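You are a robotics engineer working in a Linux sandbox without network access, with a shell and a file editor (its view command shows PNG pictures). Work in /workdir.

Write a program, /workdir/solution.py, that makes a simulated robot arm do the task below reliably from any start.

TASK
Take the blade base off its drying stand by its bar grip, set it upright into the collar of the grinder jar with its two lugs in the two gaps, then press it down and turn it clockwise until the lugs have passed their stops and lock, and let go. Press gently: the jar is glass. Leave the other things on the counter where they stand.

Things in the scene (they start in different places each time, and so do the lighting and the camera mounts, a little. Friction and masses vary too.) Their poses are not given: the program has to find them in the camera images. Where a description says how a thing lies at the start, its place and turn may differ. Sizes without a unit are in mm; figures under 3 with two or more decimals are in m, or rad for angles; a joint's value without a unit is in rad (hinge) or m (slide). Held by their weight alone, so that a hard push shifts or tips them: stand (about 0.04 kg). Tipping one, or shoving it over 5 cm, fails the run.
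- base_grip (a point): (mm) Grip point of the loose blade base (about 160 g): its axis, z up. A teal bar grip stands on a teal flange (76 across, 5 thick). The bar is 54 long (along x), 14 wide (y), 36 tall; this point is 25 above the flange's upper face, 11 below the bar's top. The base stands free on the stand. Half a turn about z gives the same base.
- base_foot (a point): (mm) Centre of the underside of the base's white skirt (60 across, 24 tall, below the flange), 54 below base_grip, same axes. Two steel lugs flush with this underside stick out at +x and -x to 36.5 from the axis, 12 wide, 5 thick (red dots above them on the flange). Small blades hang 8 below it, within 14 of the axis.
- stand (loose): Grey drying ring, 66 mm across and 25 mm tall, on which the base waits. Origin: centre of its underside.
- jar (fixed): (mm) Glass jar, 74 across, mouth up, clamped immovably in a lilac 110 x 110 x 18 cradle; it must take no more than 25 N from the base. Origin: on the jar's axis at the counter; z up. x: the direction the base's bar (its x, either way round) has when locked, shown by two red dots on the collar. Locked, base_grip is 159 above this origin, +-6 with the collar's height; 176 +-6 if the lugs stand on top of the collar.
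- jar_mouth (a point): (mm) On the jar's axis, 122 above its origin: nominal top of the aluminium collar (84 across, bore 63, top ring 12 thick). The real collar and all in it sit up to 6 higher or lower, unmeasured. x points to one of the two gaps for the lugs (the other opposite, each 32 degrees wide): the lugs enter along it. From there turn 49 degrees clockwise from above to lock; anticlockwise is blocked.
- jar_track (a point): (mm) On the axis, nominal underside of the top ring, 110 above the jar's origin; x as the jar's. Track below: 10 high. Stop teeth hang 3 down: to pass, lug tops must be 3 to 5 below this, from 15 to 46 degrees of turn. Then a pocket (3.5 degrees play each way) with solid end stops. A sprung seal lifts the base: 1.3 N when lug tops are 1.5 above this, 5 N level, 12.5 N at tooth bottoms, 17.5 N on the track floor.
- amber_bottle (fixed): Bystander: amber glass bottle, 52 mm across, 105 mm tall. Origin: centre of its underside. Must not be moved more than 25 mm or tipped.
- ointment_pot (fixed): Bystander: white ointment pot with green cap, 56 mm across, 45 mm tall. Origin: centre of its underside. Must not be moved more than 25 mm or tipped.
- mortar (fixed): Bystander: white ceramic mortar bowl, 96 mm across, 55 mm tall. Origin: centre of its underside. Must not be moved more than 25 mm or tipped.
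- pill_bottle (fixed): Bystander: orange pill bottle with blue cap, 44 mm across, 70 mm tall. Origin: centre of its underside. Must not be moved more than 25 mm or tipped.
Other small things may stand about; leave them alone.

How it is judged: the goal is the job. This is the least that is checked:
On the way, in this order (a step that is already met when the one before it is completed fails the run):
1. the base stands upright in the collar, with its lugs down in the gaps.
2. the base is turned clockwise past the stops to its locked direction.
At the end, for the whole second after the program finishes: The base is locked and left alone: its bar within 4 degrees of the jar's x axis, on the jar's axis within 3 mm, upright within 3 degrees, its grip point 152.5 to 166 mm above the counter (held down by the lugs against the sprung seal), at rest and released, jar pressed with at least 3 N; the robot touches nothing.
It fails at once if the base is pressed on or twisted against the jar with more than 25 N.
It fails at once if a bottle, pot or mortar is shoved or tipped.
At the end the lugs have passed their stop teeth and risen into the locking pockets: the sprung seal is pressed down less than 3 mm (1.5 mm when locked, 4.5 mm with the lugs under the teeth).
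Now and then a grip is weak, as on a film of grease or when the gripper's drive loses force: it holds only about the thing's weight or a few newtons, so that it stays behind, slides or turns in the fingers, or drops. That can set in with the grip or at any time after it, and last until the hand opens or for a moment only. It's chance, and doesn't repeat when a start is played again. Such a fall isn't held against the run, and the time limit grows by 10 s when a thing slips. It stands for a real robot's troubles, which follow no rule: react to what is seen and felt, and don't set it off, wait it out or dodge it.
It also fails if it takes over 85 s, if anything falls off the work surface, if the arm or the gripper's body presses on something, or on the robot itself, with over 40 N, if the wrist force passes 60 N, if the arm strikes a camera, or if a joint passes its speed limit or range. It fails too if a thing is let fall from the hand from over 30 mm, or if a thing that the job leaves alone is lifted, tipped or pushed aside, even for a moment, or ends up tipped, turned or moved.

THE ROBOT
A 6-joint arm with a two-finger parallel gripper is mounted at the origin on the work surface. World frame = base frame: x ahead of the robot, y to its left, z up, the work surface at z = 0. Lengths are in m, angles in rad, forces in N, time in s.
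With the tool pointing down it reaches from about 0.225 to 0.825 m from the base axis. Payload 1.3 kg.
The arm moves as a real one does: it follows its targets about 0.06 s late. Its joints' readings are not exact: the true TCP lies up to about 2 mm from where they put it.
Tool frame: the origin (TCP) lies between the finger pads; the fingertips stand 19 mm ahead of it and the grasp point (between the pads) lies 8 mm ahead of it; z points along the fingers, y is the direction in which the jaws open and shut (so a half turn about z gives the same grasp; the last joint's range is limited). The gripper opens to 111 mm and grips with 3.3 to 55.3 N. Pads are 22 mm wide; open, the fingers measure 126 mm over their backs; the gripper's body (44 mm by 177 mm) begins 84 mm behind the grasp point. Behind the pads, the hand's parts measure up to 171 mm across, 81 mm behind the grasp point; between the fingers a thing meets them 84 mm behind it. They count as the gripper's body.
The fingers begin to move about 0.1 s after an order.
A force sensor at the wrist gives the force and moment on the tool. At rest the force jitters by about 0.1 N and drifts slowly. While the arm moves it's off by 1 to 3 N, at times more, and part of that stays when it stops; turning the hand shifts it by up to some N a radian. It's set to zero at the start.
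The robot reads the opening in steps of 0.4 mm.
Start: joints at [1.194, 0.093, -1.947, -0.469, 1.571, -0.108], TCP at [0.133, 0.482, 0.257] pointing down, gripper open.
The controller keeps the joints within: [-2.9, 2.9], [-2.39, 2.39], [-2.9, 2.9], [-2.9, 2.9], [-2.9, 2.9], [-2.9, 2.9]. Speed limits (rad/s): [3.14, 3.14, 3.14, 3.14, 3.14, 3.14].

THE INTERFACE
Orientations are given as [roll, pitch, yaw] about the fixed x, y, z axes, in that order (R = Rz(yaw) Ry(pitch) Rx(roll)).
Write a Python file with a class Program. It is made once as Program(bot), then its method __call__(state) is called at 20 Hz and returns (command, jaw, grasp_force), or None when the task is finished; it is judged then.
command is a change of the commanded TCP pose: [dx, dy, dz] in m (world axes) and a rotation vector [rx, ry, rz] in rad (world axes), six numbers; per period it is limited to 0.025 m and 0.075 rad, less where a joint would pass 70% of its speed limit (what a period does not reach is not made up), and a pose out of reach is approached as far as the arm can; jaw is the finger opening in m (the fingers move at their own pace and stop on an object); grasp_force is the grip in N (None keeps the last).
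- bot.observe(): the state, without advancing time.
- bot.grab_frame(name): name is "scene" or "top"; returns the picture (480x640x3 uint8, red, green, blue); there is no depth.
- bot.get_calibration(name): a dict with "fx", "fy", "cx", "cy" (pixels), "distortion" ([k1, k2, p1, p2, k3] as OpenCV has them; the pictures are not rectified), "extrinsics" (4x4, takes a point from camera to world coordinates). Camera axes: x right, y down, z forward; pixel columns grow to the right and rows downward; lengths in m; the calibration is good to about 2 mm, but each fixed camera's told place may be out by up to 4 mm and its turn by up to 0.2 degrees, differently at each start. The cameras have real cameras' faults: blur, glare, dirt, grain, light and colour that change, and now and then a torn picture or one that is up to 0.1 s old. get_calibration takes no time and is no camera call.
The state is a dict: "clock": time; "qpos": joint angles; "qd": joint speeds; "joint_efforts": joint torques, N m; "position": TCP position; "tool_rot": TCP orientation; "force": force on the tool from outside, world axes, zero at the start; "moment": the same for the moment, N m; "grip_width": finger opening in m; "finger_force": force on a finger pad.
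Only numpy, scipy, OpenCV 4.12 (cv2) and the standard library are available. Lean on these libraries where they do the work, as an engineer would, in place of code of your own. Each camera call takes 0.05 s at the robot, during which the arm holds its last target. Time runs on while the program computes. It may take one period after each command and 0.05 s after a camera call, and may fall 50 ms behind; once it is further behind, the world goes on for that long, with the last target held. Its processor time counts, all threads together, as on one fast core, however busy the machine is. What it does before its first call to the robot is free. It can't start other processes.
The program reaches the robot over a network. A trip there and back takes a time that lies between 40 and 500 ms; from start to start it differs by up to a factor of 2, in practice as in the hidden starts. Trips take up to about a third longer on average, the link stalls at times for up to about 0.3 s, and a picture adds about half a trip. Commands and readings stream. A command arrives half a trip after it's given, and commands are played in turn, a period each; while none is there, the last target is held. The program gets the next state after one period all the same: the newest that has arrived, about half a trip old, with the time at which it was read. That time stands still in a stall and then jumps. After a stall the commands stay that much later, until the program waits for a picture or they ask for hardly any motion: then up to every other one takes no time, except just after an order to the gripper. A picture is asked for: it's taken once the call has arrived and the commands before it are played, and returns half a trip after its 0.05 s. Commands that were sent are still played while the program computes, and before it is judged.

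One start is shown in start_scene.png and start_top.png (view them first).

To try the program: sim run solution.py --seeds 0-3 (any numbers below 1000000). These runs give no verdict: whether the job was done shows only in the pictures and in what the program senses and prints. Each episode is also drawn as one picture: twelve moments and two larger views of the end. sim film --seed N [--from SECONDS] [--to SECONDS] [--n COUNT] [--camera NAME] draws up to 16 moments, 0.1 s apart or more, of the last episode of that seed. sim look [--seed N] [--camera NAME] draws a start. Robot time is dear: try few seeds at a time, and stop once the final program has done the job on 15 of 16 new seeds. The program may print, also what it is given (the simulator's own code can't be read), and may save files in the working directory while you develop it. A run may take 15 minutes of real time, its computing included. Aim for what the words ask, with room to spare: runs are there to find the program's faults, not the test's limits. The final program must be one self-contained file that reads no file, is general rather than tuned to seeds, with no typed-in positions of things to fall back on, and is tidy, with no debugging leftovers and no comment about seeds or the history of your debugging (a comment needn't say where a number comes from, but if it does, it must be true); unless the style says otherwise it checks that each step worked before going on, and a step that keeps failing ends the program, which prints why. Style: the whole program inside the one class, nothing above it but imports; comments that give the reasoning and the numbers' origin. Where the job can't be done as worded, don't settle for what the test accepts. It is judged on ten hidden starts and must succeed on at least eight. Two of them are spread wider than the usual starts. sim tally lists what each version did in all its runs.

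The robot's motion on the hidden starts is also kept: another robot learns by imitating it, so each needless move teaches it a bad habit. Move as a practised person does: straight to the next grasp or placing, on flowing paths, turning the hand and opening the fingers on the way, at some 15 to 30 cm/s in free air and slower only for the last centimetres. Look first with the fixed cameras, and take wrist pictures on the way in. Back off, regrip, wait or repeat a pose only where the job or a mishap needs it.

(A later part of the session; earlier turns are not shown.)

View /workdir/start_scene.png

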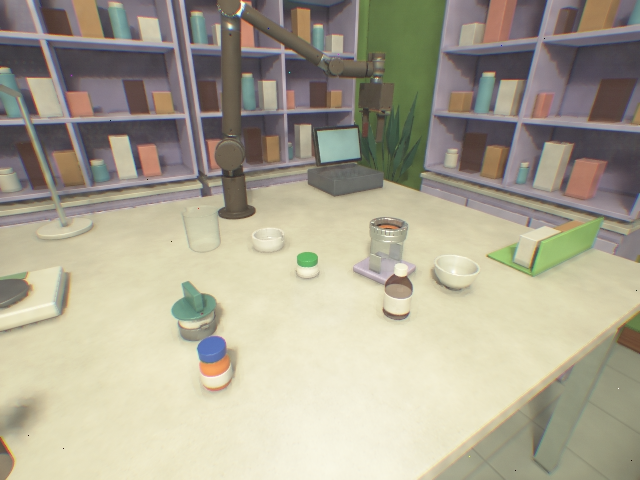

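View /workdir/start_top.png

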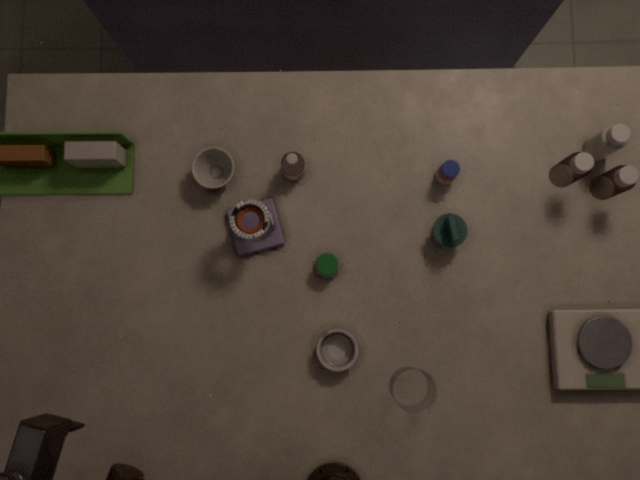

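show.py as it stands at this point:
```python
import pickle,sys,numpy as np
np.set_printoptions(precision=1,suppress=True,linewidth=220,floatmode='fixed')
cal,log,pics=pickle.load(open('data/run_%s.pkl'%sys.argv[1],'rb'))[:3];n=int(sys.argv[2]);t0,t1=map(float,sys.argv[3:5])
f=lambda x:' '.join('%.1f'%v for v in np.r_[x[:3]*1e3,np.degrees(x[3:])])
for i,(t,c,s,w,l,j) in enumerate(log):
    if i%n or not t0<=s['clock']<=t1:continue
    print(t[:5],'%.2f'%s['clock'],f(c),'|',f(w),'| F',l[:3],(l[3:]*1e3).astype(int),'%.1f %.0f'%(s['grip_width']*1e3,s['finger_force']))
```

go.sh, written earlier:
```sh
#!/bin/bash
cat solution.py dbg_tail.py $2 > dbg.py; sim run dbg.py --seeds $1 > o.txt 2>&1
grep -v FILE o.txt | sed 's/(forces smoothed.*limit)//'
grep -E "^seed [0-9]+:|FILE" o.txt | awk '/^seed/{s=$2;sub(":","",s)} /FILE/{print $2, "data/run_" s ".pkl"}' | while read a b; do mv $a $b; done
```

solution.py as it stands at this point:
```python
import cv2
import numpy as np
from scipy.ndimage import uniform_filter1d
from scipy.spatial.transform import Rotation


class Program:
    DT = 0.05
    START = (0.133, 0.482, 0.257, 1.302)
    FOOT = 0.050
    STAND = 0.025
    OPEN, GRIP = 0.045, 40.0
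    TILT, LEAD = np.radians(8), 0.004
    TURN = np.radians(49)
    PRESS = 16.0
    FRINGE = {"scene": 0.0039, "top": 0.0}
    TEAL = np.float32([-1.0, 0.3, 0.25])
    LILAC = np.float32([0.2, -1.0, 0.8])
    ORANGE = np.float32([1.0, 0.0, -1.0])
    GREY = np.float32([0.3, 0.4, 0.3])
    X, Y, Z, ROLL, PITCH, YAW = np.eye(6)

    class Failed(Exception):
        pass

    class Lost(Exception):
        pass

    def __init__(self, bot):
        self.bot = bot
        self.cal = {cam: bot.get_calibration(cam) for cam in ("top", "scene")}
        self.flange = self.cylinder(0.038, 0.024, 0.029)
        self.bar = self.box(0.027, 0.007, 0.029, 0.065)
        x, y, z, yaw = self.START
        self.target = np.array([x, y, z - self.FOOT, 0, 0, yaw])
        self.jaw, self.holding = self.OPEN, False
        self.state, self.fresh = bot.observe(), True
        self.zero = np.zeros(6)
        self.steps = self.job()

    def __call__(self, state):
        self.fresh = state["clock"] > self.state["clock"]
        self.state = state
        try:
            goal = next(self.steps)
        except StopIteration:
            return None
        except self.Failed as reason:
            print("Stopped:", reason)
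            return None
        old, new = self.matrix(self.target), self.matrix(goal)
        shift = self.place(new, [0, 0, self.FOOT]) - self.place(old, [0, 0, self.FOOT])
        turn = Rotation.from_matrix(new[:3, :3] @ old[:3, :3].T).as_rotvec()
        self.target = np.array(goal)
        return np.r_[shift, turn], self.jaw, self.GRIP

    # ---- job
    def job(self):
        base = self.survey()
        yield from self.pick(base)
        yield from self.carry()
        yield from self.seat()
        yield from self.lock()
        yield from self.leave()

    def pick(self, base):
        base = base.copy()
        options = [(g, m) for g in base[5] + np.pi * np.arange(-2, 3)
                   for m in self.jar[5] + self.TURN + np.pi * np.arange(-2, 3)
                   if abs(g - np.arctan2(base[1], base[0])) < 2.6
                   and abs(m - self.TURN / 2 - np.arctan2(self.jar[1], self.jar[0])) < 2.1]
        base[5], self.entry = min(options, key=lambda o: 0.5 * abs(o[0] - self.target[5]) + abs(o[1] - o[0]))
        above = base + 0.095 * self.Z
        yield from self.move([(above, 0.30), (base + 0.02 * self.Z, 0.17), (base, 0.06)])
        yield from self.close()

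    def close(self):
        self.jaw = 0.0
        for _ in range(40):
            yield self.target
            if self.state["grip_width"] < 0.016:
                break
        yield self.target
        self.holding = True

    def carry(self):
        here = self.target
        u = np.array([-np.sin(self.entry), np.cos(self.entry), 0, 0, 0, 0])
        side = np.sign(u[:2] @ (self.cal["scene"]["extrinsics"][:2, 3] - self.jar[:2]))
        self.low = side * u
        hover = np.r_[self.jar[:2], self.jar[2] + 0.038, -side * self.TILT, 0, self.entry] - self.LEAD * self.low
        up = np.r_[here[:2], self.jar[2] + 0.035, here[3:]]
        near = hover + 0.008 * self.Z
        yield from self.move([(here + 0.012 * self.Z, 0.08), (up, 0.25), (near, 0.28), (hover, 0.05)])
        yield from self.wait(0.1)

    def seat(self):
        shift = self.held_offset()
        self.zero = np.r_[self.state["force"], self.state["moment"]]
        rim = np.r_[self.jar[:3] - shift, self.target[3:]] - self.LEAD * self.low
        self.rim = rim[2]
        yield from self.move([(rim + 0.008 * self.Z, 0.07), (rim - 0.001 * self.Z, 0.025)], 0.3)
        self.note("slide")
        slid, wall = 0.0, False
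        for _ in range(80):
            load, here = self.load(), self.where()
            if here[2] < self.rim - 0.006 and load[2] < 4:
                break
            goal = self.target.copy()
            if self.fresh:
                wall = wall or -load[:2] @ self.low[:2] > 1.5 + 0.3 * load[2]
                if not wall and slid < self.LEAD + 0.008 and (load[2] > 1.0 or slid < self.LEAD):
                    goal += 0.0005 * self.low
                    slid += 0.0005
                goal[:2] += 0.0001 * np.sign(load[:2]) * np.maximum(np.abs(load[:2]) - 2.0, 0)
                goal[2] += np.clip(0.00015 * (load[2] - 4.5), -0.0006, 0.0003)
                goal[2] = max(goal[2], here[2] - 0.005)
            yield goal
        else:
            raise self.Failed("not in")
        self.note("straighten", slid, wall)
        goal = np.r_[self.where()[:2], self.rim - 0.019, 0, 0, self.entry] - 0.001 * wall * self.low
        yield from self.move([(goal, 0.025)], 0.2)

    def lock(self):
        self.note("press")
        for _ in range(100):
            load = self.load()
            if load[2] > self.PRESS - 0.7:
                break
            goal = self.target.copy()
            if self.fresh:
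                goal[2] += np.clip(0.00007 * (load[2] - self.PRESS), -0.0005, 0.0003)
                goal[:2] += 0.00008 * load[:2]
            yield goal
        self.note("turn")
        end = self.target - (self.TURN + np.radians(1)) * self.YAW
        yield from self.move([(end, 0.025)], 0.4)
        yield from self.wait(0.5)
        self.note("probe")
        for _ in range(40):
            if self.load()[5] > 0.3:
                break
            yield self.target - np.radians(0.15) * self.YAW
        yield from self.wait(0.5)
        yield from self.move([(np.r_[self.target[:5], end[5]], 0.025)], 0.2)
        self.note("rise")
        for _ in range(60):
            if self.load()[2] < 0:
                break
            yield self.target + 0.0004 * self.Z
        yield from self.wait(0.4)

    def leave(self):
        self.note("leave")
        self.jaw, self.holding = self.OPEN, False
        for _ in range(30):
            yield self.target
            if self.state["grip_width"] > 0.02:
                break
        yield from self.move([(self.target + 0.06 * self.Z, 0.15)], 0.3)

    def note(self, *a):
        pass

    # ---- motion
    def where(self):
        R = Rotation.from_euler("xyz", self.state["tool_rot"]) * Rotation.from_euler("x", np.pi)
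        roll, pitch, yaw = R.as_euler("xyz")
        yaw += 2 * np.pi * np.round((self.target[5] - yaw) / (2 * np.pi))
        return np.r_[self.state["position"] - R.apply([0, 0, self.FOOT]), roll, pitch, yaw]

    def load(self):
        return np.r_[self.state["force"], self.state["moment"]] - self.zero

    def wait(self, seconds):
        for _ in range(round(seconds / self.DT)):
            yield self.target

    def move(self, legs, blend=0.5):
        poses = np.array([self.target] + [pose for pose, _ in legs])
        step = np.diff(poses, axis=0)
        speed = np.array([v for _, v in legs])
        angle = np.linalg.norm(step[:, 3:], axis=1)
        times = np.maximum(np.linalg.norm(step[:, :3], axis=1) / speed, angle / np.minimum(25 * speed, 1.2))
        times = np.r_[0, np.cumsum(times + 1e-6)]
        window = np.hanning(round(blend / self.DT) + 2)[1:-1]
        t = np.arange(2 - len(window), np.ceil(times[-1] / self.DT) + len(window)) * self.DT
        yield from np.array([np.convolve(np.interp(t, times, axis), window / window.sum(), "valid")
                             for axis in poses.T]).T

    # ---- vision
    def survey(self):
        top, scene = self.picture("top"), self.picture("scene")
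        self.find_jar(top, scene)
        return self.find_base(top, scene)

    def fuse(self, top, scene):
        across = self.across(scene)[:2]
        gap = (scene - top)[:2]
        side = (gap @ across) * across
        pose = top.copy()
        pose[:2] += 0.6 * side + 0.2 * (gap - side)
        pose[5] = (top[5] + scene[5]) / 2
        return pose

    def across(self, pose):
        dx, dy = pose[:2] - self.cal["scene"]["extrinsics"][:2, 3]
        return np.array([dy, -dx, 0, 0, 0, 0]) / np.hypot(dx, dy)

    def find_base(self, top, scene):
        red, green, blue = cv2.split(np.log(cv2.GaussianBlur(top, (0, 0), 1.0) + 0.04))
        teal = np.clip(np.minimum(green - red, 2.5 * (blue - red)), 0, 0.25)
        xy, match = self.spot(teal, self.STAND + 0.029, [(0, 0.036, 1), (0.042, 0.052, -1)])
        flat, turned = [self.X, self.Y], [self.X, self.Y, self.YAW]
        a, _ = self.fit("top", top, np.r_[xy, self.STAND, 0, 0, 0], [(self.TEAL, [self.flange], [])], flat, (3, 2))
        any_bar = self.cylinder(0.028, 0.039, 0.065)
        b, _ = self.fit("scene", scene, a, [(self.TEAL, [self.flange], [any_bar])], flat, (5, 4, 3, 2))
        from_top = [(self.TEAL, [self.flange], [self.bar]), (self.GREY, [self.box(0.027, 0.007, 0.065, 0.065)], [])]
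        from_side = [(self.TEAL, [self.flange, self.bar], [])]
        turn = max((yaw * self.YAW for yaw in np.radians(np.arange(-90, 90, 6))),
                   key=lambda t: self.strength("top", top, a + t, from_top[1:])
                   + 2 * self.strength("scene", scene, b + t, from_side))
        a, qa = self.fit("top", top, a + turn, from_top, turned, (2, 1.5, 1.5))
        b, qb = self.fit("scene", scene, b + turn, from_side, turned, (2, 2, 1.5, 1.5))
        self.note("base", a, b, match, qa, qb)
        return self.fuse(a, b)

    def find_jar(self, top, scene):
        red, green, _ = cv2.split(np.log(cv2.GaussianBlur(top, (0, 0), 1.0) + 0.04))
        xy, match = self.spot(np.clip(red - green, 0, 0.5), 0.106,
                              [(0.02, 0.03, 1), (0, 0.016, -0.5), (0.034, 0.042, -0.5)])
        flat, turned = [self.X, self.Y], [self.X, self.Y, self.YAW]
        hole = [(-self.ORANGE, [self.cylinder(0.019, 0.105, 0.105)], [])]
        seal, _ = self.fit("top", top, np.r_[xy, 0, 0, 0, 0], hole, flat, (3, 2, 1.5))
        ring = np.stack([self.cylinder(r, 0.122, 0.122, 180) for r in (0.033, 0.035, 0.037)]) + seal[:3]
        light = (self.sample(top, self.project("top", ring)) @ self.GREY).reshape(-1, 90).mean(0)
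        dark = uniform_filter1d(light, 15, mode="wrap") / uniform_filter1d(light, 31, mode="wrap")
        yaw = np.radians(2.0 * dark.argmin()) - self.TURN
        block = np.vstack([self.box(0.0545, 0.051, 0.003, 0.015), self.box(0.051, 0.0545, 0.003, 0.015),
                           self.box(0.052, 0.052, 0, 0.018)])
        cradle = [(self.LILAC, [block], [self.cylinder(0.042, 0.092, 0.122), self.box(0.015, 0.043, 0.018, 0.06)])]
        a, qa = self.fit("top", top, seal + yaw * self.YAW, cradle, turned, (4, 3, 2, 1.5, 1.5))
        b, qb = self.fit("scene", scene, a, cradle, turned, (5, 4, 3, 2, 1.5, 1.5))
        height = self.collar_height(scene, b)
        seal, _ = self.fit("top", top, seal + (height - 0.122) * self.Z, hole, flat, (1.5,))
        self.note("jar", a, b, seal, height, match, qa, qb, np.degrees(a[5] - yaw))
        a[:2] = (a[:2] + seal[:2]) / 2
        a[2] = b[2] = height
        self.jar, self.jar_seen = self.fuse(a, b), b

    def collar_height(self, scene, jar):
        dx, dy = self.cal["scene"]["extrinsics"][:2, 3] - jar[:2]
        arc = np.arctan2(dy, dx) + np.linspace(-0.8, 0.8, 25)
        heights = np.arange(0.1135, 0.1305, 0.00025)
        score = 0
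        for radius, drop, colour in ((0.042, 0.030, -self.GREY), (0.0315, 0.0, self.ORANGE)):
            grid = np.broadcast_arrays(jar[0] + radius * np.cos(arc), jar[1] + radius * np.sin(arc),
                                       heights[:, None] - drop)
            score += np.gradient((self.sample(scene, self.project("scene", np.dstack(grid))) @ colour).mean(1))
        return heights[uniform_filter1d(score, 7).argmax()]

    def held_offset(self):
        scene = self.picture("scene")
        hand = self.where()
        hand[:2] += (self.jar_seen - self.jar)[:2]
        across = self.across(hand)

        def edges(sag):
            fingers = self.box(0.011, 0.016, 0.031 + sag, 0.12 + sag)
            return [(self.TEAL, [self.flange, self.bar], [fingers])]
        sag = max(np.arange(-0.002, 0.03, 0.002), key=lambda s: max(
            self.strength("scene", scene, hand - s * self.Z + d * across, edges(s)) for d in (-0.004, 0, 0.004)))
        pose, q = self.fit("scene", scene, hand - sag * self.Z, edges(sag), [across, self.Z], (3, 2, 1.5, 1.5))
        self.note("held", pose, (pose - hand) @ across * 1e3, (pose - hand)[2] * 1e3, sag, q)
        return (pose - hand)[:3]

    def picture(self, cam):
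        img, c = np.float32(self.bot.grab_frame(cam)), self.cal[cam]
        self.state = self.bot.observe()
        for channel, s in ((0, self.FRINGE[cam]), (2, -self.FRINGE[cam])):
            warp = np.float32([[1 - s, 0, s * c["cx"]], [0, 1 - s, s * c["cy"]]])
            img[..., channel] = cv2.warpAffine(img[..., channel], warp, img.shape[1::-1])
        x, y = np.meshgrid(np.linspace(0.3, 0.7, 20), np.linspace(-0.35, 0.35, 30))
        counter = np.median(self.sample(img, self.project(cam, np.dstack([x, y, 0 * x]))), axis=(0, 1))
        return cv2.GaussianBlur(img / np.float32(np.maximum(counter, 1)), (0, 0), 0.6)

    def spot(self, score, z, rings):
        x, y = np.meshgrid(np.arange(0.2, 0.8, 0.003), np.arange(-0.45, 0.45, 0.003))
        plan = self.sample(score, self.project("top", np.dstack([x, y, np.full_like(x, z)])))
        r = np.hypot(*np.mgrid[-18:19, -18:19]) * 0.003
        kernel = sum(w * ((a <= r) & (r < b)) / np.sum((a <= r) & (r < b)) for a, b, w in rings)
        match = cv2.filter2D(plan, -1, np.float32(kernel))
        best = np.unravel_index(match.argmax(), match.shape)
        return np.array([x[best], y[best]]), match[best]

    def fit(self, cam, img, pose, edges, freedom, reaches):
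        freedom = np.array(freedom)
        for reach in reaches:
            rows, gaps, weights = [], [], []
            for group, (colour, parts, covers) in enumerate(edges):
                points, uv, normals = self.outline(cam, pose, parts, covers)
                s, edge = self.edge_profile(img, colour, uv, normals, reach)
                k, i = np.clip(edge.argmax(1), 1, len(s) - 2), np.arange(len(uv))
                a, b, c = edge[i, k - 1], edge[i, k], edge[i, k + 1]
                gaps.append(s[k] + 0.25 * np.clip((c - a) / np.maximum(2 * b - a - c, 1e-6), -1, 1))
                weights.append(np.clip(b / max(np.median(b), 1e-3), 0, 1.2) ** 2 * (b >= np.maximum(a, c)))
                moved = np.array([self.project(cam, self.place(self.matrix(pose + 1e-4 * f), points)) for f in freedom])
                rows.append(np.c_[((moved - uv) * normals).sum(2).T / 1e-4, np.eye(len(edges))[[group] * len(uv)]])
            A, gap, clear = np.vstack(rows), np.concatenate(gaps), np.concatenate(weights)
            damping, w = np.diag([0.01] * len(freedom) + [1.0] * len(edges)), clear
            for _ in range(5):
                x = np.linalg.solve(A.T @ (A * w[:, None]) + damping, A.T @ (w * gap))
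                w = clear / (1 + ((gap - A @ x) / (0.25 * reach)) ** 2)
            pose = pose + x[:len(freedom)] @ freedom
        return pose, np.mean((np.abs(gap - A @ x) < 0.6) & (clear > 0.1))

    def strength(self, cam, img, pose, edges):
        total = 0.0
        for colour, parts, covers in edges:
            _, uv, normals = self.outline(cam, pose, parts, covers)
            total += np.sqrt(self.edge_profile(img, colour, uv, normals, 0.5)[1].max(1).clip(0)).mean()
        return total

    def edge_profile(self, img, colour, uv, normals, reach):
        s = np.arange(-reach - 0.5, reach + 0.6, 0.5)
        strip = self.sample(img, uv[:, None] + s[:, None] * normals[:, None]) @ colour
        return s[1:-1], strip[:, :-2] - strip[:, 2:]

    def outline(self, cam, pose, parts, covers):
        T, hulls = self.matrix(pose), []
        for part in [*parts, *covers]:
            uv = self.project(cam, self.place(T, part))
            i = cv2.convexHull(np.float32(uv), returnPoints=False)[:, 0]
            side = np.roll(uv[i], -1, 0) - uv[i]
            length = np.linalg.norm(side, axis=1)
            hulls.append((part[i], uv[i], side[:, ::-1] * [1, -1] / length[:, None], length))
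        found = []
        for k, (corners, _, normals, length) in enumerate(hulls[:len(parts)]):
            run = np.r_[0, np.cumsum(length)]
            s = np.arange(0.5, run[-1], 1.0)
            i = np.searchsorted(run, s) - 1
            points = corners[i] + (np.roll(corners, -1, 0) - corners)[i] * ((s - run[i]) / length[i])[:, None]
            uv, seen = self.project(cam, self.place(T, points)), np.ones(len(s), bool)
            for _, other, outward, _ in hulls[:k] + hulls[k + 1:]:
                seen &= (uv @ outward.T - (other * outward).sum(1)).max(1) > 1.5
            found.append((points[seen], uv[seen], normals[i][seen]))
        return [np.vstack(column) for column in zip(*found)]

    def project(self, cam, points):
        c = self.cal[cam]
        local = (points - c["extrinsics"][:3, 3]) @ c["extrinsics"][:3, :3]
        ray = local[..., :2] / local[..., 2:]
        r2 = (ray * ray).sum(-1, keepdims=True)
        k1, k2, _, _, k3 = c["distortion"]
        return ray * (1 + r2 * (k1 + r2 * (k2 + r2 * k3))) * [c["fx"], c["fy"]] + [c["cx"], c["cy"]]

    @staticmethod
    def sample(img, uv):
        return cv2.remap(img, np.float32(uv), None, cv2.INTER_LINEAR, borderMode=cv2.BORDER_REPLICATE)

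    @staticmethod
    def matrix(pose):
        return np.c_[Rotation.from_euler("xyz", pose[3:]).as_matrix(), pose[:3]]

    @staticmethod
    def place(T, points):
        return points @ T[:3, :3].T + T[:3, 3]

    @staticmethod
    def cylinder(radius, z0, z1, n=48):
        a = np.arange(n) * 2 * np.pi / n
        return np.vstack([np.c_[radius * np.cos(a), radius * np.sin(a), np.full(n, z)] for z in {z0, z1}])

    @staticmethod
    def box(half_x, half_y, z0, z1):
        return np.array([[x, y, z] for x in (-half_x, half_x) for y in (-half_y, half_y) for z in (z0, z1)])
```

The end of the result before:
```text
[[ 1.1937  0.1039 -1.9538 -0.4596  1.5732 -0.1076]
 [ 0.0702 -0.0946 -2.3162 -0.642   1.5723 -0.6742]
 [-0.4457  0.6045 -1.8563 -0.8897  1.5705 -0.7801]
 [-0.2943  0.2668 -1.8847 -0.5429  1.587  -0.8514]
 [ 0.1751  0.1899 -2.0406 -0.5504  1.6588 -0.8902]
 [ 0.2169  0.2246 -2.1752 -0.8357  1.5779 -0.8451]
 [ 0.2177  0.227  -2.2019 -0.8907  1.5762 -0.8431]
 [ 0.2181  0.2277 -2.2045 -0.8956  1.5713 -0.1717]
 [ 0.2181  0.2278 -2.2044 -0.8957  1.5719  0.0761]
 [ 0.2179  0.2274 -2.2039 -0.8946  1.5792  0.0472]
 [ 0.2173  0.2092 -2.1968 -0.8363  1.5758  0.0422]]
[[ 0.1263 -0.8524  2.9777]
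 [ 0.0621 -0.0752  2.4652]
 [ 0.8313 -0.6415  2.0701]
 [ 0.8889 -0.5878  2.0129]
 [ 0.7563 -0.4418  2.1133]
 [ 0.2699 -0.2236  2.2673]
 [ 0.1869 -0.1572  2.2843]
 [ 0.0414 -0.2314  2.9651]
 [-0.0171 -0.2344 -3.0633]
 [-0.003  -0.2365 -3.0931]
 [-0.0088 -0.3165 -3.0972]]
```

```bash
cd /workdir; cat > ident.py <<'E'
import pickle,numpy as np,cv2
from scipy.optimize import least_squares
from scipy.spatial.transform import Rotation as Ro
np.set_printoptions(precision=4,suppress=True,linewidth=200)
cal,log,pics=pickle.load(open('data/run_3.pkl','rb'))
Q=np.array([l[2]['qpos'] for l in log]);P=np.array([l[2]['position'] for l in log]);R=Ro.from_euler('xyz',[l[2]['tool_rot'] for l in log])
e=lambda a,x:Ro.from_euler(a,x)
def fk(q,p,s5=1):
    q=np.atleast_2d(q)
    R1=e('z',q[:,0]);R2=R1*e('y',q[:,1]);R3=R2*e('y',-q[:,2]);R4=R3*e('y',q[:,3]);R5=R4*e('z',q[:,4]-np.pi/2)
    return [0,0,p[0]]+R2.apply([0,p[1],p[2]])+R3.apply([0,0,p[3]])+R4.apply([0,0,p[4]])+R5.apply([p[5],0,0]),R5*e('x',q[:,5])
for sg in(1,):
  r=least_squares(lambda p:(fk(Q,p)[0]-P).ravel(),np.ones(6)*.1);print(r.x,np.abs(r.fun).max());p=r.x
D=fk(Q,p)[1].inv()*R;print(D.as_rotvec()[::80]);D=D[0]
def pose(q): a,b=fk(q,p);return a[0],(b*D)[0]
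for i in list(range(150,len(log),8)):
    t,c,s,w,l,j=log[i];c=log[i-5][1];Rb=e('xyz',c[3:]);pt=c[:3]+Rb.apply([0,0,.05]);Rt=Rb*e('x',np.pi)
    def f(q):a,b=pose(q);return np.r_[a-pt,(b*Rt.inv()).as_rotvec()]
    qc=least_squares(f,s['qpos']).x
    print(t[:4],'%.1f'%s['clock'],(1e3*(qc-s['qpos'])).round(1),s['joint_efforts'].round(2),l.round(2))
E
python3 ident.py
```

```text
[0.206  0.0537 0.4106 0.3373 0.1582 0.2048] 3.3306690738754696e-16
[[ 2.2214  0.      2.2214]
 [ 2.2214  0.      2.2214]
 [-2.2214  0.     -2.2214]
 [ 2.2214  0.      2.2214]
 [-2.2214 -0.     -2.2214]
 [-2.2214 -0.     -2.2214]]
held 8.2 [ 0.8  1.2 -0.3 -1.   1.  -0.1] [ 1.71 -5.39  6.04 -3.29  0.3   0.08] [ 0.08 -0.49  0.01 -0.01 -0.   -0.01]
held 8.6 [-0.4 -0.9  1.7  1.3  0.2 -0.2] [ 1.62 -5.64  6.1  -3.33  0.24  0.13] [ 0.6  -0.03 -0.15 -0.02  0.04  0.01]
slid 9.0 [-0.2  0.5  0.4 -0.2 -0.1 -0.2] [ 1.62 -5.92  5.77 -3.29  0.19  0.14] [ 1.   -0.32 -0.24  0.01 -0.01 -0.  ]
slid 9.4 [-2.7  0.9  0.1 -0.8 -0.3 -0.9] [-1.46 -5.81  6.1  -3.26  0.14 -0.14] [-0.43  0.11  0.1  -0.01 -0.02 -0.01]
stra 9.8 [-5.   1.3  0.6 -2.9  0.3 -0.3] [-2.2  -5.77  6.28 -3.95 -0.02 -0.11] [-2.39 -0.49  1.34 -0.15  0.58  0.06]
stra 10.2 [ 1.  -3.2  4.8  8.6 -5.8  2.6] [  1.4  -12.08   5.69  -3.99  -0.13   0.12] [-5.94 -1.09  5.87 -0.19  1.33  0.04]
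pres 10.6 [ 3.5 -1.4 -2.8  2.1 -7.1  5.2] [  1.16 -10.3    4.27  -3.2   -0.1    0.13] [-4.21 -0.41  7.78 -0.13  1.07  0.01]
pres 11.0 [ 4.2  1.9 -6.3  5.4 -7.1  5.1] [ 1.46 -5.11  3.14 -2.5  -0.16  0.11] [-1.65 -0.13  8.99 -0.08  0.74  0.  ]
pres 11.4 [ 4.6  6.4 -7.2  6.1 -7.1  5. ] [ 1.7  -1.5   2.81 -2.46 -0.13  0.05] [-2.65 -0.31 11.38 -0.12  1.   -0.01]
pres 11.8 [ 5.   7.8 -9.2  7.8 -7.1  5.2] [ 1.96 -0.76  1.93 -1.93 -0.11  0.08] [-2.8  -0.41 13.61 -0.14  1.01 -0.01]
pres 12.2 [  4.8   8.1 -11.1  10.1  -6.1   5.2] [ 1.59 -0.6   1.17 -1.5  -0.11  0.14] [-1.39 -0.24 14.48 -0.08  0.76 -0.  ]
pres 12.6 [  4.7   8.5 -12.1  11.4  -5.4   5.2] [ 1.6  -0.11  0.81 -1.21 -0.12  0.13] [-0.66 -0.01 14.72 -0.05  0.6   0.01]
pres 13.0 [  4.7   9.3 -12.6  11.8  -5.2   5.2] [ 1.62  0.77  0.61 -1.13 -0.1   0.11] [-0.44  0.05 15.04 -0.04  0.56  0.  ]
turn 13.4 [  4.7   9.3 -13.   12.2  -5.    5.2] [ 1.68  0.27  0.4  -1.07 -0.1   0.11] [-0.58 -0.09 16.09 -0.04  0.62  0.  ]
turn 13.8 [  4.8   9.2 -13.   12.3  -0.8  14.2] [ 1.61  0.29  0.42 -0.97 -0.14  0.22] [-1.73 -1.24 17.28 -0.07  0.71  0.07]
turn 14.2 [  4.7   9.4 -12.9  12.   -0.4   5.4] [ 1.66  0.33  0.42 -0.98 -0.06  0.25] [-1.84 -0.41 17.22 -0.14  0.92  0.11]
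turn 14.6 [  4.6   9.5 -12.9  11.9  -0.5  11.1] [ 1.66  0.33  0.41 -1.02 -0.05  0.27] [-2.5  -1.29 18.1  -0.17  1.07  0.14]
turn 15.0 [  4.6   9.5 -12.9  11.8  -0.5   9.4] [ 1.63  0.3   0.42 -0.94 -0.04  0.26] [-2.55 -0.77 18.   -0.17  1.13  0.13]
turn 15.4 [  4.6   9.5 -12.9  11.8  -0.5   8.8] [ 1.67  0.35  0.46 -0.98 -0.11  0.26] [-2.48 -1.15 18.22 -0.19  1.13  0.14]
prob 15.8 [  4.6   9.5 -12.9  11.8  -0.5   8.4] [ 1.65  0.32  0.43 -0.97 -0.1   0.26] [-2.18 -1.11 18.04 -0.19  1.12  0.14]
prob 16.2 [  4.6   9.5 -12.9  11.8  -0.5   8.5] [ 1.64  0.35  0.4  -0.98 -0.09  0.25] [-2.33 -1.44 18.21 -0.18  1.13  0.15]
prob 16.6 [  4.5   9.4 -12.9  11.9  -0.7  10.6] [ 1.65  0.32  0.47 -0.93 -0.09  0.38] [-2.2  -0.87 17.89 -0.15  1.04  0.22]
prob 17.0 [  4.6   9.3 -13.   12.3  -3.   11. ] [ 1.65  0.31  0.4  -0.99 -0.11  0.37] [-1.05 -0.51 16.66 -0.07  0.75  0.25]
prob 17.4 [  4.4   9.2 -13.1  12.4  -3.8  17. ] [ 1.65  0.31  0.45 -0.95 -0.07  0.62] [-0.21 -0.4  16.28 -0.06  0.65  0.46]
prob 17.8 [  4.4   9.2 -13.1  12.4  -3.7  17.5] [ 1.65  0.33  0.41 -0.97 -0.1   0.76] [-0.21 -0.18 16.34 -0.06  0.63  0.52]
rise 18.2 [  4.8   9.3 -13.1  12.4  -7.8 -17.2] [ 1.62  0.28  0.4  -1.01 -0.09 -0.23] [-0.18 -1.27 16.93 -0.07  0.75 -0.07]
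rise 18.6 [  4.8   2.8 -10.   21.3  -8.3 -12.6] [ 1.71 -9.31  2.88  0.55 -0.07 -0.25] [ 0.71 -0.6  17.01 -0.03  0.45 -0.07]
rise 19.0 [  4.8  -0.5  -7.1  27.4  -8.5 -11.5] [  1.64 -10.84   4.01   0.58  -0.09  -0.12] [ 2.98  0.36 12.61  0.15 -0.24  0.  ]
rise 19.4 [  5.   -2.   -6.5  18.6  -8.6 -10.4] [  1.63 -12.25   4.36   0.51  -0.08  -0.14] [ 4.34  0.37  9.67  0.23 -0.62 -0.01]
rise 19.8 [  8.4  -6.1  -5.6  20.  -13.6 -11.5] [  1.64 -16.1    4.74   0.53  -0.12  -0.11] [ 9.82  2.37  1.85  0.6  -1.77 -0.02]
rise 20.2 [  9.4 -11.1  -4.8  22.8 -15.2 -10.7] [  1.65 -19.47   5.12   0.57  -0.13  -0.14] [15.2   4.57 -5.8   0.93 -2.79 -0.03]
leav 20.6 [ 8.9 -7.5 -0.   7.3 -8.9 -9.7] [  1.63 -13.44   7.09  -1.16  -0.12  -0.17] [-2.27 -1.81  2.17  0.03  0.27 -0.01]
leav 21.0 [ 0.5  1.   5.  -5.4 -0.6 -2.2] [  1.62 -18.68  11.66  -1.39  -0.07  -0.09] [-0.17 -0.11  0.42  0.05  0.15 -0.01]
```

```bash
cd /workdir; cat > ed.py <<'E'
import re
s=open('solution.py').read()
a=s.index("    def carry(self):");b=s.index("    def note(self")
s=s[:a]+'''    def carry(self):
        here = self.target
        u = np.array([-np.sin(self.entry), np.cos(self.entry), 0, 0, 0, 0])
        self.low = u * np.sign(u[:2] @ (self.cal["scene"]["extrinsics"][:2, 3] - self.jar[:2]))
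        tilt = self.TILT * np.array([-self.low[1], self.low[0]])
        hover = np.r_[self.jar[:2], self.jar[2] + 0.038, tilt, self.entry] - self.LEAD * self.low
        up = np.r_[here[:2], self.jar[2] + 0.030, here[3:]]
        near = hover + 0.008 * self.Z
        yield from self.move([(here + 0.012 * self.Z, 0.08), (up, 0.25), (near, 0.28), (hover, 0.05)])
        yield from self.wait(0.1)

    def seat(self):
        shift = self.held_offset()
        self.zero = np.r_[self.state["force"], self.state["moment"]]
        rim = np.r_[self.jar[:3] - shift, self.target[3:]] - self.LEAD * self.low
        self.rim = rim[2]
        yield from self.move([(rim + 0.008 * self.Z, 0.07), (rim, 0.025)], 0.3)
        self.note("slide")
        slid = 0.0
        for _ in range(80):
            load, here = self.load(), self.where()
            if here[2] < self.rim - 0.006 and load[2] < 4:
                break
            goal = self.target + self.comply(1.5)
            if self.fresh:
                wall = -load[:2] @ self.low[:2] > 1.0 + 0.3 * load[2]
                if not wall and slid < (self.LEAD + 0.010 if load[2] > 1.5 else self.LEAD):
                    goal += 0.0005 * self.low
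                    slid += 0.0005
                goal[2] += np.clip(0.00015 * (load[2] - 4.5), -0.0006, 0.0003)
                goal[2] = max(goal[2], here[2] - 0.006)
            yield goal
        else:
            raise self.Failed("not in")
        self.note("straighten", slid)
        goal = np.r_[self.target[:2], self.rim - 0.015, 0, 0, self.entry]
        for step in self.increments([(goal, 0.015)], 0.2):
            yield self.target + step + self.comply(0.5)

    def increments(self, legs, blend):
        return np.diff([self.target, *self.move(legs, blend)], axis=0)

    def comply(self, ignore):
        side = self.load()[:2]
        excess = side * max(0.0, 1 - ignore / max(np.linalg.norm(side), 1e-6))
        return np.r_[0.0012 * self.DT * excess.clip(-5, 5), 0, 0, 0, 0] * self.fresh

    def level(self):
        return np.r_[0, 0, 0, -1.2 * self.DT * self.where()[3:5], 0] * self.fresh

    def give(self):
        q, foot = self.state["qpos"], self.where()
        out = np.array([np.cos(q[0]), np.sin(q[0])])
        links = [(0, 0.206), 0.411 * np.array([np.sin(q[1]), np.cos(q[1])]),
                 0.337 * np.array([np.sin(q[1] - q[2]), np.cos(q[1] - q[2])])]
        r, z = np.cumsum(links, axis=0).T
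        lever = foot[:2] @ out - r
        bend = lever / [700.0, 430.0, 190.0]
        return np.r_[bend @ (z - foot[2]) * out, bend @ lever, bend.sum() * out[1], -bend.sum() * out[0], 0]

    def lock(self):
        self.note("press", self.rim)
        self.grip = 25.0
        give = self.give()
        for _ in range(100):
            push = self.load()[2]
            if push > self.PRESS - 1.5:
                break
            more = min(1.7 * (self.PRESS - push), 13.0) * self.DT * self.fresh
            touching = push > 2 or self.target[2] < self.rim - 0.0155
            step = self.Z / 2500 + (give if touching else give[2] * self.Z)
            yield self.target - more * step + self.comply(0.5) + self.level()
        self.note("turn", self.where(), self.load()[2])
        end = np.r_[self.target[:5], self.entry - self.TURN - np.radians(1)]
        for step in self.increments([(end, 0.025)], 0.4):
            yield self.target + step + self.comply(1.5) + self.level()
        yield from self.wait(0.1)
        self.note("rise", self.where(), self.load()[2])
        low = self.where()
        yield from self.move([(self.target + self.PRESS * give + 0.0046 * self.Z, 0.03)], 0.2)
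        yield from self.wait(0.4)
        self.note("risen", self.where(), (self.where() - low)[2] * 1e3, self.load()[2])

    def leave(self):
        self.jaw, self.holding = self.OPEN, False
        for _ in range(30):
            yield self.target
            if self.state["grip_width"] > 0.02:
                break
        yield from self.move([(self.target + 0.06 * self.Z, 0.15)], 0.3)

'''+s[b:]
s=s.replace("self.jaw, self.GRIP","self.jaw, self.grip").replace("        self.zero = np.zeros(6)","        self.zero, self.grip = np.zeros(6), self.GRIP")
s=s.replace('''        roll, pitch, yaw = R.as_euler("xyz")
''','''        yaw, pitch, roll = R.as_euler("zyx")
''').replace('''Rotation.from_euler("xyz", pose[3:])''','''Rotation.from_euler("zyx", pose[:2:-1])''')
s=s.replace("PRESS = 16.0","PRESS = 16.5")
open('solution.py','w').write(s)
E
python3 ed.py; ./go.sh 0-2; python3 show.py 0 2 8.5 30
```

```text
seed 0: ran (18.92 s, 0.07 s of it while the program computed)
  peaks : {'wrist_N': 16.59, 'joint_speed': 0.27}
  printed:
    0.6 jar [543.9, 88.1, 0.0, 0.0, 0.0, -11.2] [532.1, 91.0, 0.0, 0.0, 0.0, -10.8] [543.4, 87.7, 5.3, 0.0, 0.0, 0.0] 0.1273 0.1498 0.8776 0.6408 -0.1538
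    0.6 base [527.4, -202.4, 25.0, 0.0, 0.0, -11.8] [516.5, -203.8, 25.0, 0.0, 0.0, -9.5] 0.2442 0.7427 0.9919
    7.9 held [528.6, 94.8, 165.9, 6.2, 5.0, 38.2] -0.3383 0.3461 0.002 0.7614
    8.9 slide
    11.2 straighten 0.0115
    11.8 press 0.1269
    13.1 turn [538.6, 85.5, 105.7, -0.4, 0.0, 37.8] 15.7435
    15.0 rise [539.1, 87.1, 105.2, -0.0, -0.0, -10.8] 16.4916
    16.3 risen [539.0, 87.1, 109.6, 0.0, 0.2, -12.0] 4.3478 5.4894
seed 1: ran (18.87 s, 0.07 s of it while the program computed)
  peaks : {'wrist_N': 25.62, 'joint_speed': 0.53}
  printed:
    0.5 jar [525.0, -83.5, 0.0, 0.0, 0.0, 26.7] [531.9, -93.2, 0.0, 0.0, 0.0, 26.5] [525.5, -84.0, -1.5, 0.0, 0.0, 0.0] 0.1205 0.3756 0.9103 0.9457 -0.281
    0.5 base [628.4, 194.9, 25.0, 0.0, 0.0, -0.7] [634.9, 184.7, 25.0, 0.0, 0.0, -3.4] 0.1854 0.7375 0.9899
    7.1 held [529.8, -86.7, 154.4, 2.1, 7.9, 75.8] 4.8336 -3.7195 0.004 0.7576
    8.1 slide
    11.0 straighten 0.0135
    11.6 press 0.1242
    13.1 turn [529.6, -95.6, 104.8, -0.0, -0.2, 74.4] 15.2651
    15.0 rise [528.0, -91.5, 103.5, 0.1, 0.2, 26.7] 25.0126
    16.3 risen [525.8, -91.4, 108.5, 0.1, 0.2, 25.2] 4.9678 1.5041
seed 2: ran (16.97 s, 0.07 s of it while the program computed)
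  peaks : {'wrist_N': 19.89, 'joint_speed': 0.29}
  printed:
    0.6 jar [585.8, 167.8, 0.0, 0.0, 0.0, -8.2] [579.3, 169.5, 0.0, 0.0, 0.0, -8.2] [584.7, 168.0, -0.2, 0.0, 0.0, 0.0] 0.1218 0.3911 0.7164 0.9151 -1.198
    0.6 base [462.0, -39.9, 25.0, 0.0, 0.0, 12.5] [459.5, -38.5, 25.0, 0.0, 0.0, 13.5] 0.2409 0.8266 1.0
    7.2 held [572.6, 170.9, 156.2, 5.9, 5.3, 41.0] -4.0334 -3.6801 0.004 0.9111
    8.2 slide
    8.9 straighten 0.0055
    9.6 press 0.1254
    11.1 turn [580.7, 169.9, 100.5, -0.6, 0.1, 40.9] 15.3091
    12.9 rise [582.3, 170.1, 99.4, -0.0, -0.1, -5.8] 21.2547
    14.3 risen [581.1, 169.8, 103.2, -0.1, 0.1, -9.0] 3.806 7.5121
seed 0 drawn, picture: /workdir/pics/film_24_0.png
seed 1 drawn, picture: /workdir/pics/film_24_1.png
seed 2 drawn, picture: /workdir/pics/film_24_2.png
3 run
held 8.55 538.0 90.5 130.1 6.3 4.9 38.0 | 539.0 90.3 143.1 6.3 4.8 38.0 | F [-0.1 -0.5 -0.4] [22 12 -2] 13.9 40
held 8.66 538.0 90.5 128.0 6.3 4.9 38.0 | 538.5 90.3 137.2 6.3 4.9 38.0 | F [-0.3 -1.3 -0.7] [ 6 -5  3] 13.9 40
held 8.76 538.0 90.5 127.0 6.3 4.9 38.0 | 538.1 90.2 133.2 6.3 4.9 38.0 | F [ 0.5 -0.0 -0.4] [-6  0 19] 13.9 40
held 8.85 538.0 90.5 126.9 6.3 4.9 38.0 | 538.1 90.3 131.1 6.3 4.9 38.0 | F [-0.8  0.0 -0.5] [ 2 15 10] 13.9 40
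slide 8.94 538.6 89.7 125.7 6.3 4.9 38.0 | 538.1 90.3 129.1 6.3 4.9 38.0 | F [-1.0 -0.6 -0.3] [ 7 19 15] 13.9 40
slide 9.06 539.2 88.9 124.5 6.3 4.9 38.0 | 537.8 90.2 127.5 6.3 4.9 38.0 | F [-0.9 -0.6 -0.2] [-24   3  21] 13.9 40
slide 9.15 539.9 88.1 123.3 6.3 4.9 38.0 | 538.0 90.3 127.5 6.3 4.9 38.0 | F [-0.6 -0.5 -0.0] [-9 30 -2] 13.9 40
slide 9.26 540.5 87.3 122.1 6.3 4.9 38.0 | 538.4 90.3 126.5 6.3 4.9 38.0 | F [-0.7 -0.5  0.1] [-13  56  -1] 13.9 40
slide 9.36 540.8 86.9 121.2 6.3 4.9 38.0 | 539.5 89.8 125.9 6.4 4.8 38.1 | F [-0.8 -0.1  2.3] [100 124   6] 13.9 40
slide 9.45 541.4 86.1 120.9 6.3 4.9 38.0 | 540.5 89.3 125.4 6.5 4.7 38.4 | F [-1.4 -0.6  4.0] [127 206  43] 13.9 40
slide 9.56 541.5 85.7 121.2 6.3 4.9 38.0 | 541.0 89.1 125.0 6.8 4.7 38.1 | F [-5.5 -1.7  8.9] [ 123 1241  166] 13.9 40
slide 9.64 541.5 84.7 121.8 6.3 4.9 38.0 | 541.1 89.0 124.7 7.3 4.7 37.9 | F [-8.0 -1.5 11.5] [ 443 1877  295] 13.9 40
slide 9.76 541.5 83.7 122.4 6.3 4.9 38.0 | 541.2 89.0 124.6 7.1 4.7 38.1 | F [-9.8 -2.4 13.8] [ 226 2216  320] 13.9 40
slide 9.85 541.5 82.7 123.0 6.3 4.9 38.0 | 541.2 89.0 124.6 7.2 4.7 38.1 | F [-9.7 -1.8 13.5] [ 381 2188  322] 13.9 40
slide 9.95 541.5 81.8 123.6 6.3 4.9 38.0 | 541.2 89.0 124.6 7.2 4.7 38.2 | F [-9.6 -1.8 13.4] [ 322 2164  290] 13.9 40
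slide 10.05 541.5 80.8 124.2 6.3 4.9 38.0 | 541.2 88.9 124.5 7.2 4.7 38.2 | F [-9.6 -1.5 13.0] [ 377 2117  281] 13.9 40
slide 10.16 541.2 80.3 124.8 6.3 4.9 38.0 | 541.2 88.8 124.5 7.3 4.8 38.3 | F [-8.1 -0.3 11.9] [ 555 1812  248] 13.9 40
slide 10.26 541.1 80.4 124.0 6.3 4.9 38.0 | 539.1 85.8 121.0 6.9 5.3 38.1 | F [-2.0  0.0 -3.0] [116 -19  -4] 13.9 40
slide 10.33 541.1 80.4 122.9 6.3 4.9 38.0 | 540.4 85.9 122.9 7.0 5.0 37.9 | F [-0.3  1.2  1.1] [360 133  -8] 13.9 40
slide 10.46 541.1 80.6 121.7 6.3 4.9 38.0 | 539.0 85.6 121.8 7.1 5.3 38.1 | F [-0.1  3.2 -0.8] [741 -28 -86] 13.9 40
slide 10.56 541.1 80.9 120.6 6.3 4.9 38.0 | 539.2 85.6 121.9 7.0 5.3 38.0 | F [-0.2  4.0  0.3] [ 960  -45 -104] 13.9 40
slide 10.66 541.0 81.2 119.4 6.3 4.9 38.0 | 539.2 85.5 121.9 7.0 5.3 38.0 | F [-0.3  4.7  0.6] [1150   38 -102] 13.9 40
slide 10.75 540.9 81.6 118.2 6.3 4.9 38.0 | 539.5 85.5 121.9 6.9 5.2 37.5 | F [-1.5  5.0  0.1] [1262  225  -94] 13.9 40
slide 10.85 540.7 82.1 117.0 6.3 4.9 38.0 | 539.6 85.5 121.9 6.9 5.2 37.4 | F [-3.1  5.2 -0.1] [1245  573  -74] 13.9 40
slide 10.96 540.4 82.6 116.0 6.3 4.9 38.0 | 540.0 85.6 122.0 6.9 5.0 37.4 | F [-3.8  5.3  0.4] [1268  813  -62] 13.9 40
slide 11.06 539.9 83.1 115.9 6.3 4.9 38.0 | 540.2 85.7 121.9 6.9 4.9 37.4 | F [-4.8  5.3  2.2] [1259 1058  -14] 13.9 40
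slide 11.15 539.4 83.6 115.4 6.3 4.9 38.0 | 540.5 85.9 121.4 7.0 4.8 37.4 | F [-5.6  5.5  2.9] [1322 1140   16] 13.9 40
strai 11.24 538.9 84.2 115.1 6.2 4.8 38.0 | 540.5 86.0 120.7 7.0 4.8 37.4 | F [-5.2  5.7  2.9] [1328 1063   17] 13.9 40
strai 11.35 538.3 84.8 114.5 5.0 3.9 38.0 | 540.5 86.0 120.5 7.0 4.7 37.5 | F [-5.1  5.5  3.2] [1342 1021   13] 13.9 40
strai 11.45 537.8 85.4 113.6 3.3 2.6 38.0 | 540.3 86.0 120.1 7.0 4.7 37.6 | F [-4.3  5.4  2.4] [1339  861   13] 13.9 40
strai 11.54 537.3 86.0 112.7 1.6 1.3 38.0 | 540.3 86.0 119.7 7.0 4.6 37.6 | F [-4.1  5.2  2.8] [1359  864    5] 13.9 40
strai 11.66 537.0 86.5 112.1 0.3 0.2 38.0 | 540.0 86.0 117.0 5.8 3.8 37.8 | F [-2.6  4.8  3.3] [1301  585  -32] 13.9 40
strai 11.75 536.8 87.0 111.9 0.0 0.0 38.0 | 539.6 85.9 114.1 4.2 2.8 38.0 | F [-0.6  4.0  1.5] [1202  184  -26] 13.9 40
press 11.86 536.3 87.4 110.2 -0.3 -0.1 38.0 | 539.7 85.5 112.7 2.2 1.4 38.0 | F [-0.3  3.6  0.7] [1085 -109   22] 13.9 40
press 11.94 535.6 87.7 108.5 -0.5 -0.0 38.0 | 539.5 85.3 112.0 0.9 0.5 38.0 | F [ 2.0  3.7 -0.0] [ 983 -276   26] 13.9 40
press 12.06 534.8 88.1 106.8 -0.5 0.2 38.0 | 539.1 85.3 111.8 0.2 -0.0 37.9 | F [ 2.4  3.6 -1.1] [ 978 -543   40] 13.9 25
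press 12.15 534.2 88.4 105.0 -0.5 0.4 38.0 | 539.0 85.3 111.6 -0.3 -0.3 37.9 | F [3.3 2.8 0.7] [ 856 -631   55] 13.9 25
press 12.24 533.6 88.6 103.3 -0.4 0.6 38.0 | 538.6 85.5 111.4 -0.6 -0.4 37.9 | F [3.1 2.6 2.3] [ 740 -649   40] 13.9 25
press 12.35 533.1 88.8 101.6 -0.4 0.9 38.0 | 538.5 85.6 111.3 -0.7 -0.5 37.9 | F [4.9 1.9 2.8] [  590 -1061    48] 13.9 25
press 12.45 532.8 88.9 99.9 -0.3 1.1 38.0 | 538.5 85.6 111.3 -0.8 -0.5 37.9 | F [5.3 1.4 2.8] [  526 -1195    45] 13.9 25
press 12.56 532.4 89.0 98.2 -0.2 1.4 38.0 | 538.5 85.6 111.3 -0.8 -0.5 37.9 | F [5.4 1.4 2.7] [  523 -1193    57] 13.9 25
press 12.65 532.0 89.1 96.5 -0.1 1.6 38.0 | 538.5 85.6 111.2 -0.8 -0.5 37.9 | F [4.5 1.3 4.3] [ 482 -954   49] 13.9 25
press 12.75 531.5 89.2 94.8 -0.0 1.9 38.0 | 538.5 85.6 110.4 -0.8 -0.4 37.8 | F [4.2 0.6 6.6] [ 388 -960   20] 13.9 25
press 12.86 530.9 89.2 93.2 0.1 2.1 38.0 | 538.5 85.5 108.3 -0.5 -0.2 37.8 | F [ 2.7  0.0 10.1] [ 329 -542   51] 13.9 25
press 12.96 530.5 89.1 92.3 0.1 2.2 38.0 | 538.5 85.5 107.1 -0.4 -0.1 37.7 | F [ 1.2 -0.3 13.1] [ 330 -176   45] 13.9 25
press 13.06 530.3 89.1 91.8 0.2 2.2 38.0 | 538.6 85.5 106.1 -0.4 -0.0 37.8 | F [-0.4 -0.6 15.0] [267 120  35] 13.9 25
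turn 13.16 530.3 89.1 91.8 0.2 2.2 37.7 | 538.6 85.5 105.4 -0.4 0.0 37.8 | F [-1.5 -0.8 16.7] [189 352  40] 13.9 25
turn 13.26 530.2 89.0 91.8 0.2 2.2 36.3 | 538.6 85.5 105.0 -0.3 0.1 37.8 | F [-2.5 -1.0 17.4] [181 510  11] 13.9 25
turn 13.36 530.0 89.0 91.8 0.3 2.2 33.5 | 538.6 85.5 105.0 -0.3 0.1 37.8 | F [-3.2 -1.1 18.4] [142 648  22] 13.9 25
turn 13.46 529.7 88.9 91.8 0.3 2.2 29.9 | 538.6 85.6 105.0 -0.3 0.1 37.7 | F [-3.4 -1.0 18.7] [128 686  87] 13.9 25
turn 13.56 529.6 88.8 91.8 0.3 2.2 26.4 | 538.7 85.7 105.0 -0.2 0.1 36.3 | F [-2.4 -0.8 17.0] [133 444 143] 13.9 25
turn 13.66 529.6 88.8 91.8 0.4 2.2 22.8 | 538.9 85.9 105.1 -0.2 0.0 33.6 | F [-1.3 -1.2 16.5] [143 243 109] 13.9 25
turn 13.75 529.6 88.8 91.8 0.4 2.2 19.2 | 539.0 86.1 105.1 -0.2 0.0 30.5 | F [-0.6 -0.5 16.7] [157 124 107] 13.9 25
turn 13.86 529.5 88.8 91.8 0.4 2.2 15.6 | 539.0 86.3 105.1 -0.1 0.0 26.6 | F [-1.0 -0.6 16.6] [176 100 127] 13.9 25
turn 13.96 529.5 88.8 91.8 0.4 2.2 12.0 | 539.0 86.4 105.1 -0.1 0.0 23.1 | F [-1.9 -1.0 17.3] [146 152 111] 13.9 25
turn 14.06 529.5 88.8 91.8 0.4 2.2 8.5 | 539.1 86.5 105.2 -0.1 -0.0 19.5 | F [-0.4  0.1 16.7] [156 123 109] 13.9 25
turn 14.16 529.5 88.8 91.8 0.4 2.2 4.9 | 539.1 86.6 105.2 -0.1 -0.0 15.9 | F [-0.4 -0.1 16.4] [152 114 108] 13.9 25
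turn 14.26 529.5 88.8 91.8 0.4 2.2 1.3 | 539.1 86.7 105.2 -0.0 -0.0 12.4 | F [-0.1 -1.3 15.7] [148 103 113] 13.9 25
turn 14.36 529.5 88.8 91.8 0.4 2.2 -2.3 | 539.1 86.7 105.2 -0.0 -0.0 8.8 | F [-0.1 -1.4 16.1] [126  97 108] 13.9 25
turn 14.44 529.5 88.8 91.8 0.4 2.2 -5.9 | 539.1 86.8 105.2 -0.0 -0.0 5.8 | F [ 0.0 -1.0 15.3] [113  94 110] 13.9 25
turn 14.56 529.5 88.8 91.8 0.4 2.2 -9.2 | 539.1 86.9 105.2 -0.0 -0.0 1.6 | F [ 0.2 -1.5 16.1] [105  85 100] 13.9 25
turn 14.65 529.5 88.7 91.8 0.4 2.2 -11.3 | 539.1 86.9 105.2 -0.0 -0.0 -1.6 | F [-0.2 -1.8 16.3] [110  84 109] 13.9 25
turn 14.74 529.5 88.7 91.8 0.4 2.2 -12.0 | 539.1 87.0 105.2 -0.0 -0.0 -4.9 | F [-0.2 -1.9 16.1] [ 85 100 111] 13.9 25
turn 14.83 529.5 88.7 91.8 0.4 2.2 -12.0 | 539.1 87.0 105.2 -0.0 -0.0 -8.0 | F [-0.5 -1.6 15.8] [ 81  73 100] 13.9 25
rise 14.96 529.6 88.7 92.0 0.4 2.2 -12.0 | 539.1 87.1 105.2 -0.0 -0.0 -10.8 | F [-0.1 -1.9 16.5] [95 87 89] 13.9 25
rise 15.06 530.7 88.7 93.7 0.5 2.0 -12.0 | 539.1 87.1 105.2 -0.0 -0.0 -11.6 | F [-0.1 -1.7 16.4] [ 90  92 117] 13.9 25
rise 15.15 532.2 88.8 96.3 0.5 1.7 -12.0 | 539.1 87.1 105.2 -0.0 -0.0 -11.8 | F [-0.2 -1.8 16.3] [ 96 104 108] 13.9 25
rise 15.24 533.8 88.8 98.8 0.5 1.3 -12.0 | 539.1 87.1 105.2 -0.0 -0.0 -11.8 | F [ 0.0 -1.8 16.3] [ 71 101 101] 13.9 25
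rise 15.36 535.3 88.9 101.4 0.5 1.0 -12.0 | 539.1 87.1 105.2 -0.0 -0.0 -11.8 | F [-0.0 -1.9 16.3] [ 86 102 107] 13.9 25
rise 15.43 536.9 88.9 104.0 0.5 0.7 -12.0 | 539.1 87.1 105.2 -0.0 -0.0 -11.8 | F [-0.1 -1.8 16.3] [95 97 97] 13.9 25
rise 15.56 538.5 89.0 106.5 0.5 0.4 -12.0 | 539.1 87.1 105.7 -0.0 -0.0 -11.8 | F [-0.3 -2.3 14.8] [ 70 150  89] 13.9 25
rise 15.64 540.0 89.0 109.1 0.5 0.1 -12.0 | 539.1 87.1 106.3 -0.0 -0.0 -11.8 | F [ 1.3 -2.1 13.1] [ 90 -69  70] 13.9 25
rise 15.74 541.2 89.1 111.1 0.5 -0.1 -12.0 | 539.0 87.1 107.2 -0.0 0.1 -11.9 | F [ 2.8 -1.6 11.2] [ 121 -366   35] 13.9 25
rise 15.85 541.5 89.1 111.5 0.5 -0.2 -12.0 | 538.9 87.1 108.0 -0.0 0.1 -11.9 | F [ 2.3 -1.5  8.9] [ 138 -440   30] 13.9 25
rise 15.96 541.5 89.1 111.5 0.5 -0.2 -12.0 | 538.9 87.1 108.8 -0.0 0.1 -11.9 | F [ 1.8 -1.3  6.9] [ 123 -295   24] 13.9 25
rise 16.06 541.5 89.1 111.5 0.5 -0.2 -12.0 | 538.9 87.1 109.3 -0.0 0.1 -11.9 | F [ 1.8 -1.7  6.0] [  90 -270   19] 13.9 25
rise 16.14 541.5 89.1 111.5 0.5 -0.2 -12.0 | 538.9 87.1 109.5 0.0 0.1 -11.9 | F [ 0.9 -1.6  5.7] [  64 -118   47] 13.9 25
rise 16.26 541.5 89.1 111.5 0.5 -0.2 -12.0 | 539.0 87.1 109.6 0.0 0.1 -11.9 | F [-0.3 -1.7  5.5] [ 46 112  22] 13.9 25
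risen 16.33 541.5 89.1 111.5 0.5 -0.2 -12.0 | 539.0 87.1 109.6 0.1 0.2 -12.0 | F [-1.1 -1.7  5.5] [ 58 263  21] 13.9 25
risen 16.40 541.5 89.1 111.5 0.5 -0.2 -12.0 | 539.0 87.1 109.6 0.1 0.2 -12.0 | F [-1.8 -1.8  5.4] [ 11 341  16] 13.9 25
risen 16.54 541.5 89.1 111.5 0.5 -0.2 -12.0 | 539.3 87.2 109.9 0.1 0.2 -12.0 | F [-1.7 -1.8  4.6] [-20 355  -4] 13.9 25
risen 16.63 541.5 89.1 111.5 0.5 -0.2 -12.0 | 539.4 87.8 109.8 0.3 0.2 -12.1 | F [ 0.4 -1.4  1.8] [ 58  52 -10] 15.1 0
risen 16.76 541.5 89.1 113.7 0.5 -0.2 -12.0 | 539.3 89.3 109.8 0.6 0.2 -12.0 | F [-0.2 -1.4  1.7] [66 77  0] 31.3 0
risen 16.86 541.5 89.1 123.2 0.5 -0.2 -12.0 | 539.3 89.0 109.7 0.5 0.3 -12.0 | F [ 0.1 -1.9  1.3] [42 76 -5] 42.8 0
risen 16.96 541.5 89.1 137.8 0.5 -0.2 -12.0 | 539.6 88.7 110.5 0.5 0.2 -12.0 | F [-0.0 -2.2  1.1] [ 32  85 -12] 44.8 0
risen 17.06 541.5 89.1 152.8 0.5 -0.2 -12.0 | 540.0 88.6 112.3 0.5 0.1 -12.0 | F [ 0.4 -2.4  1.4] [ 37  49 -13] 44.8 0
risen 17.15 541.5 89.1 165.7 0.5 -0.2 -12.0 | 539.7 88.7 118.8 0.5 0.2 -12.0 | F [-0.3 -1.0  1.6] [37 78  5] 45.2 0
risen 17.26 541.5 89.1 171.1 0.5 -0.2 -12.0 | 540.7 88.8 134.7 0.5 -0.0 -12.0 | F [-0.2 -2.3  1.4] [ 31  68 -10] 45.2 0
risen 17.35 541.5 89.1 171.5 0.5 -0.2 -12.0 | 541.1 88.8 149.0 0.5 -0.1 -12.0 | F [-0.1 -2.1  0.7] [53 58 -2] 45.2 0
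```

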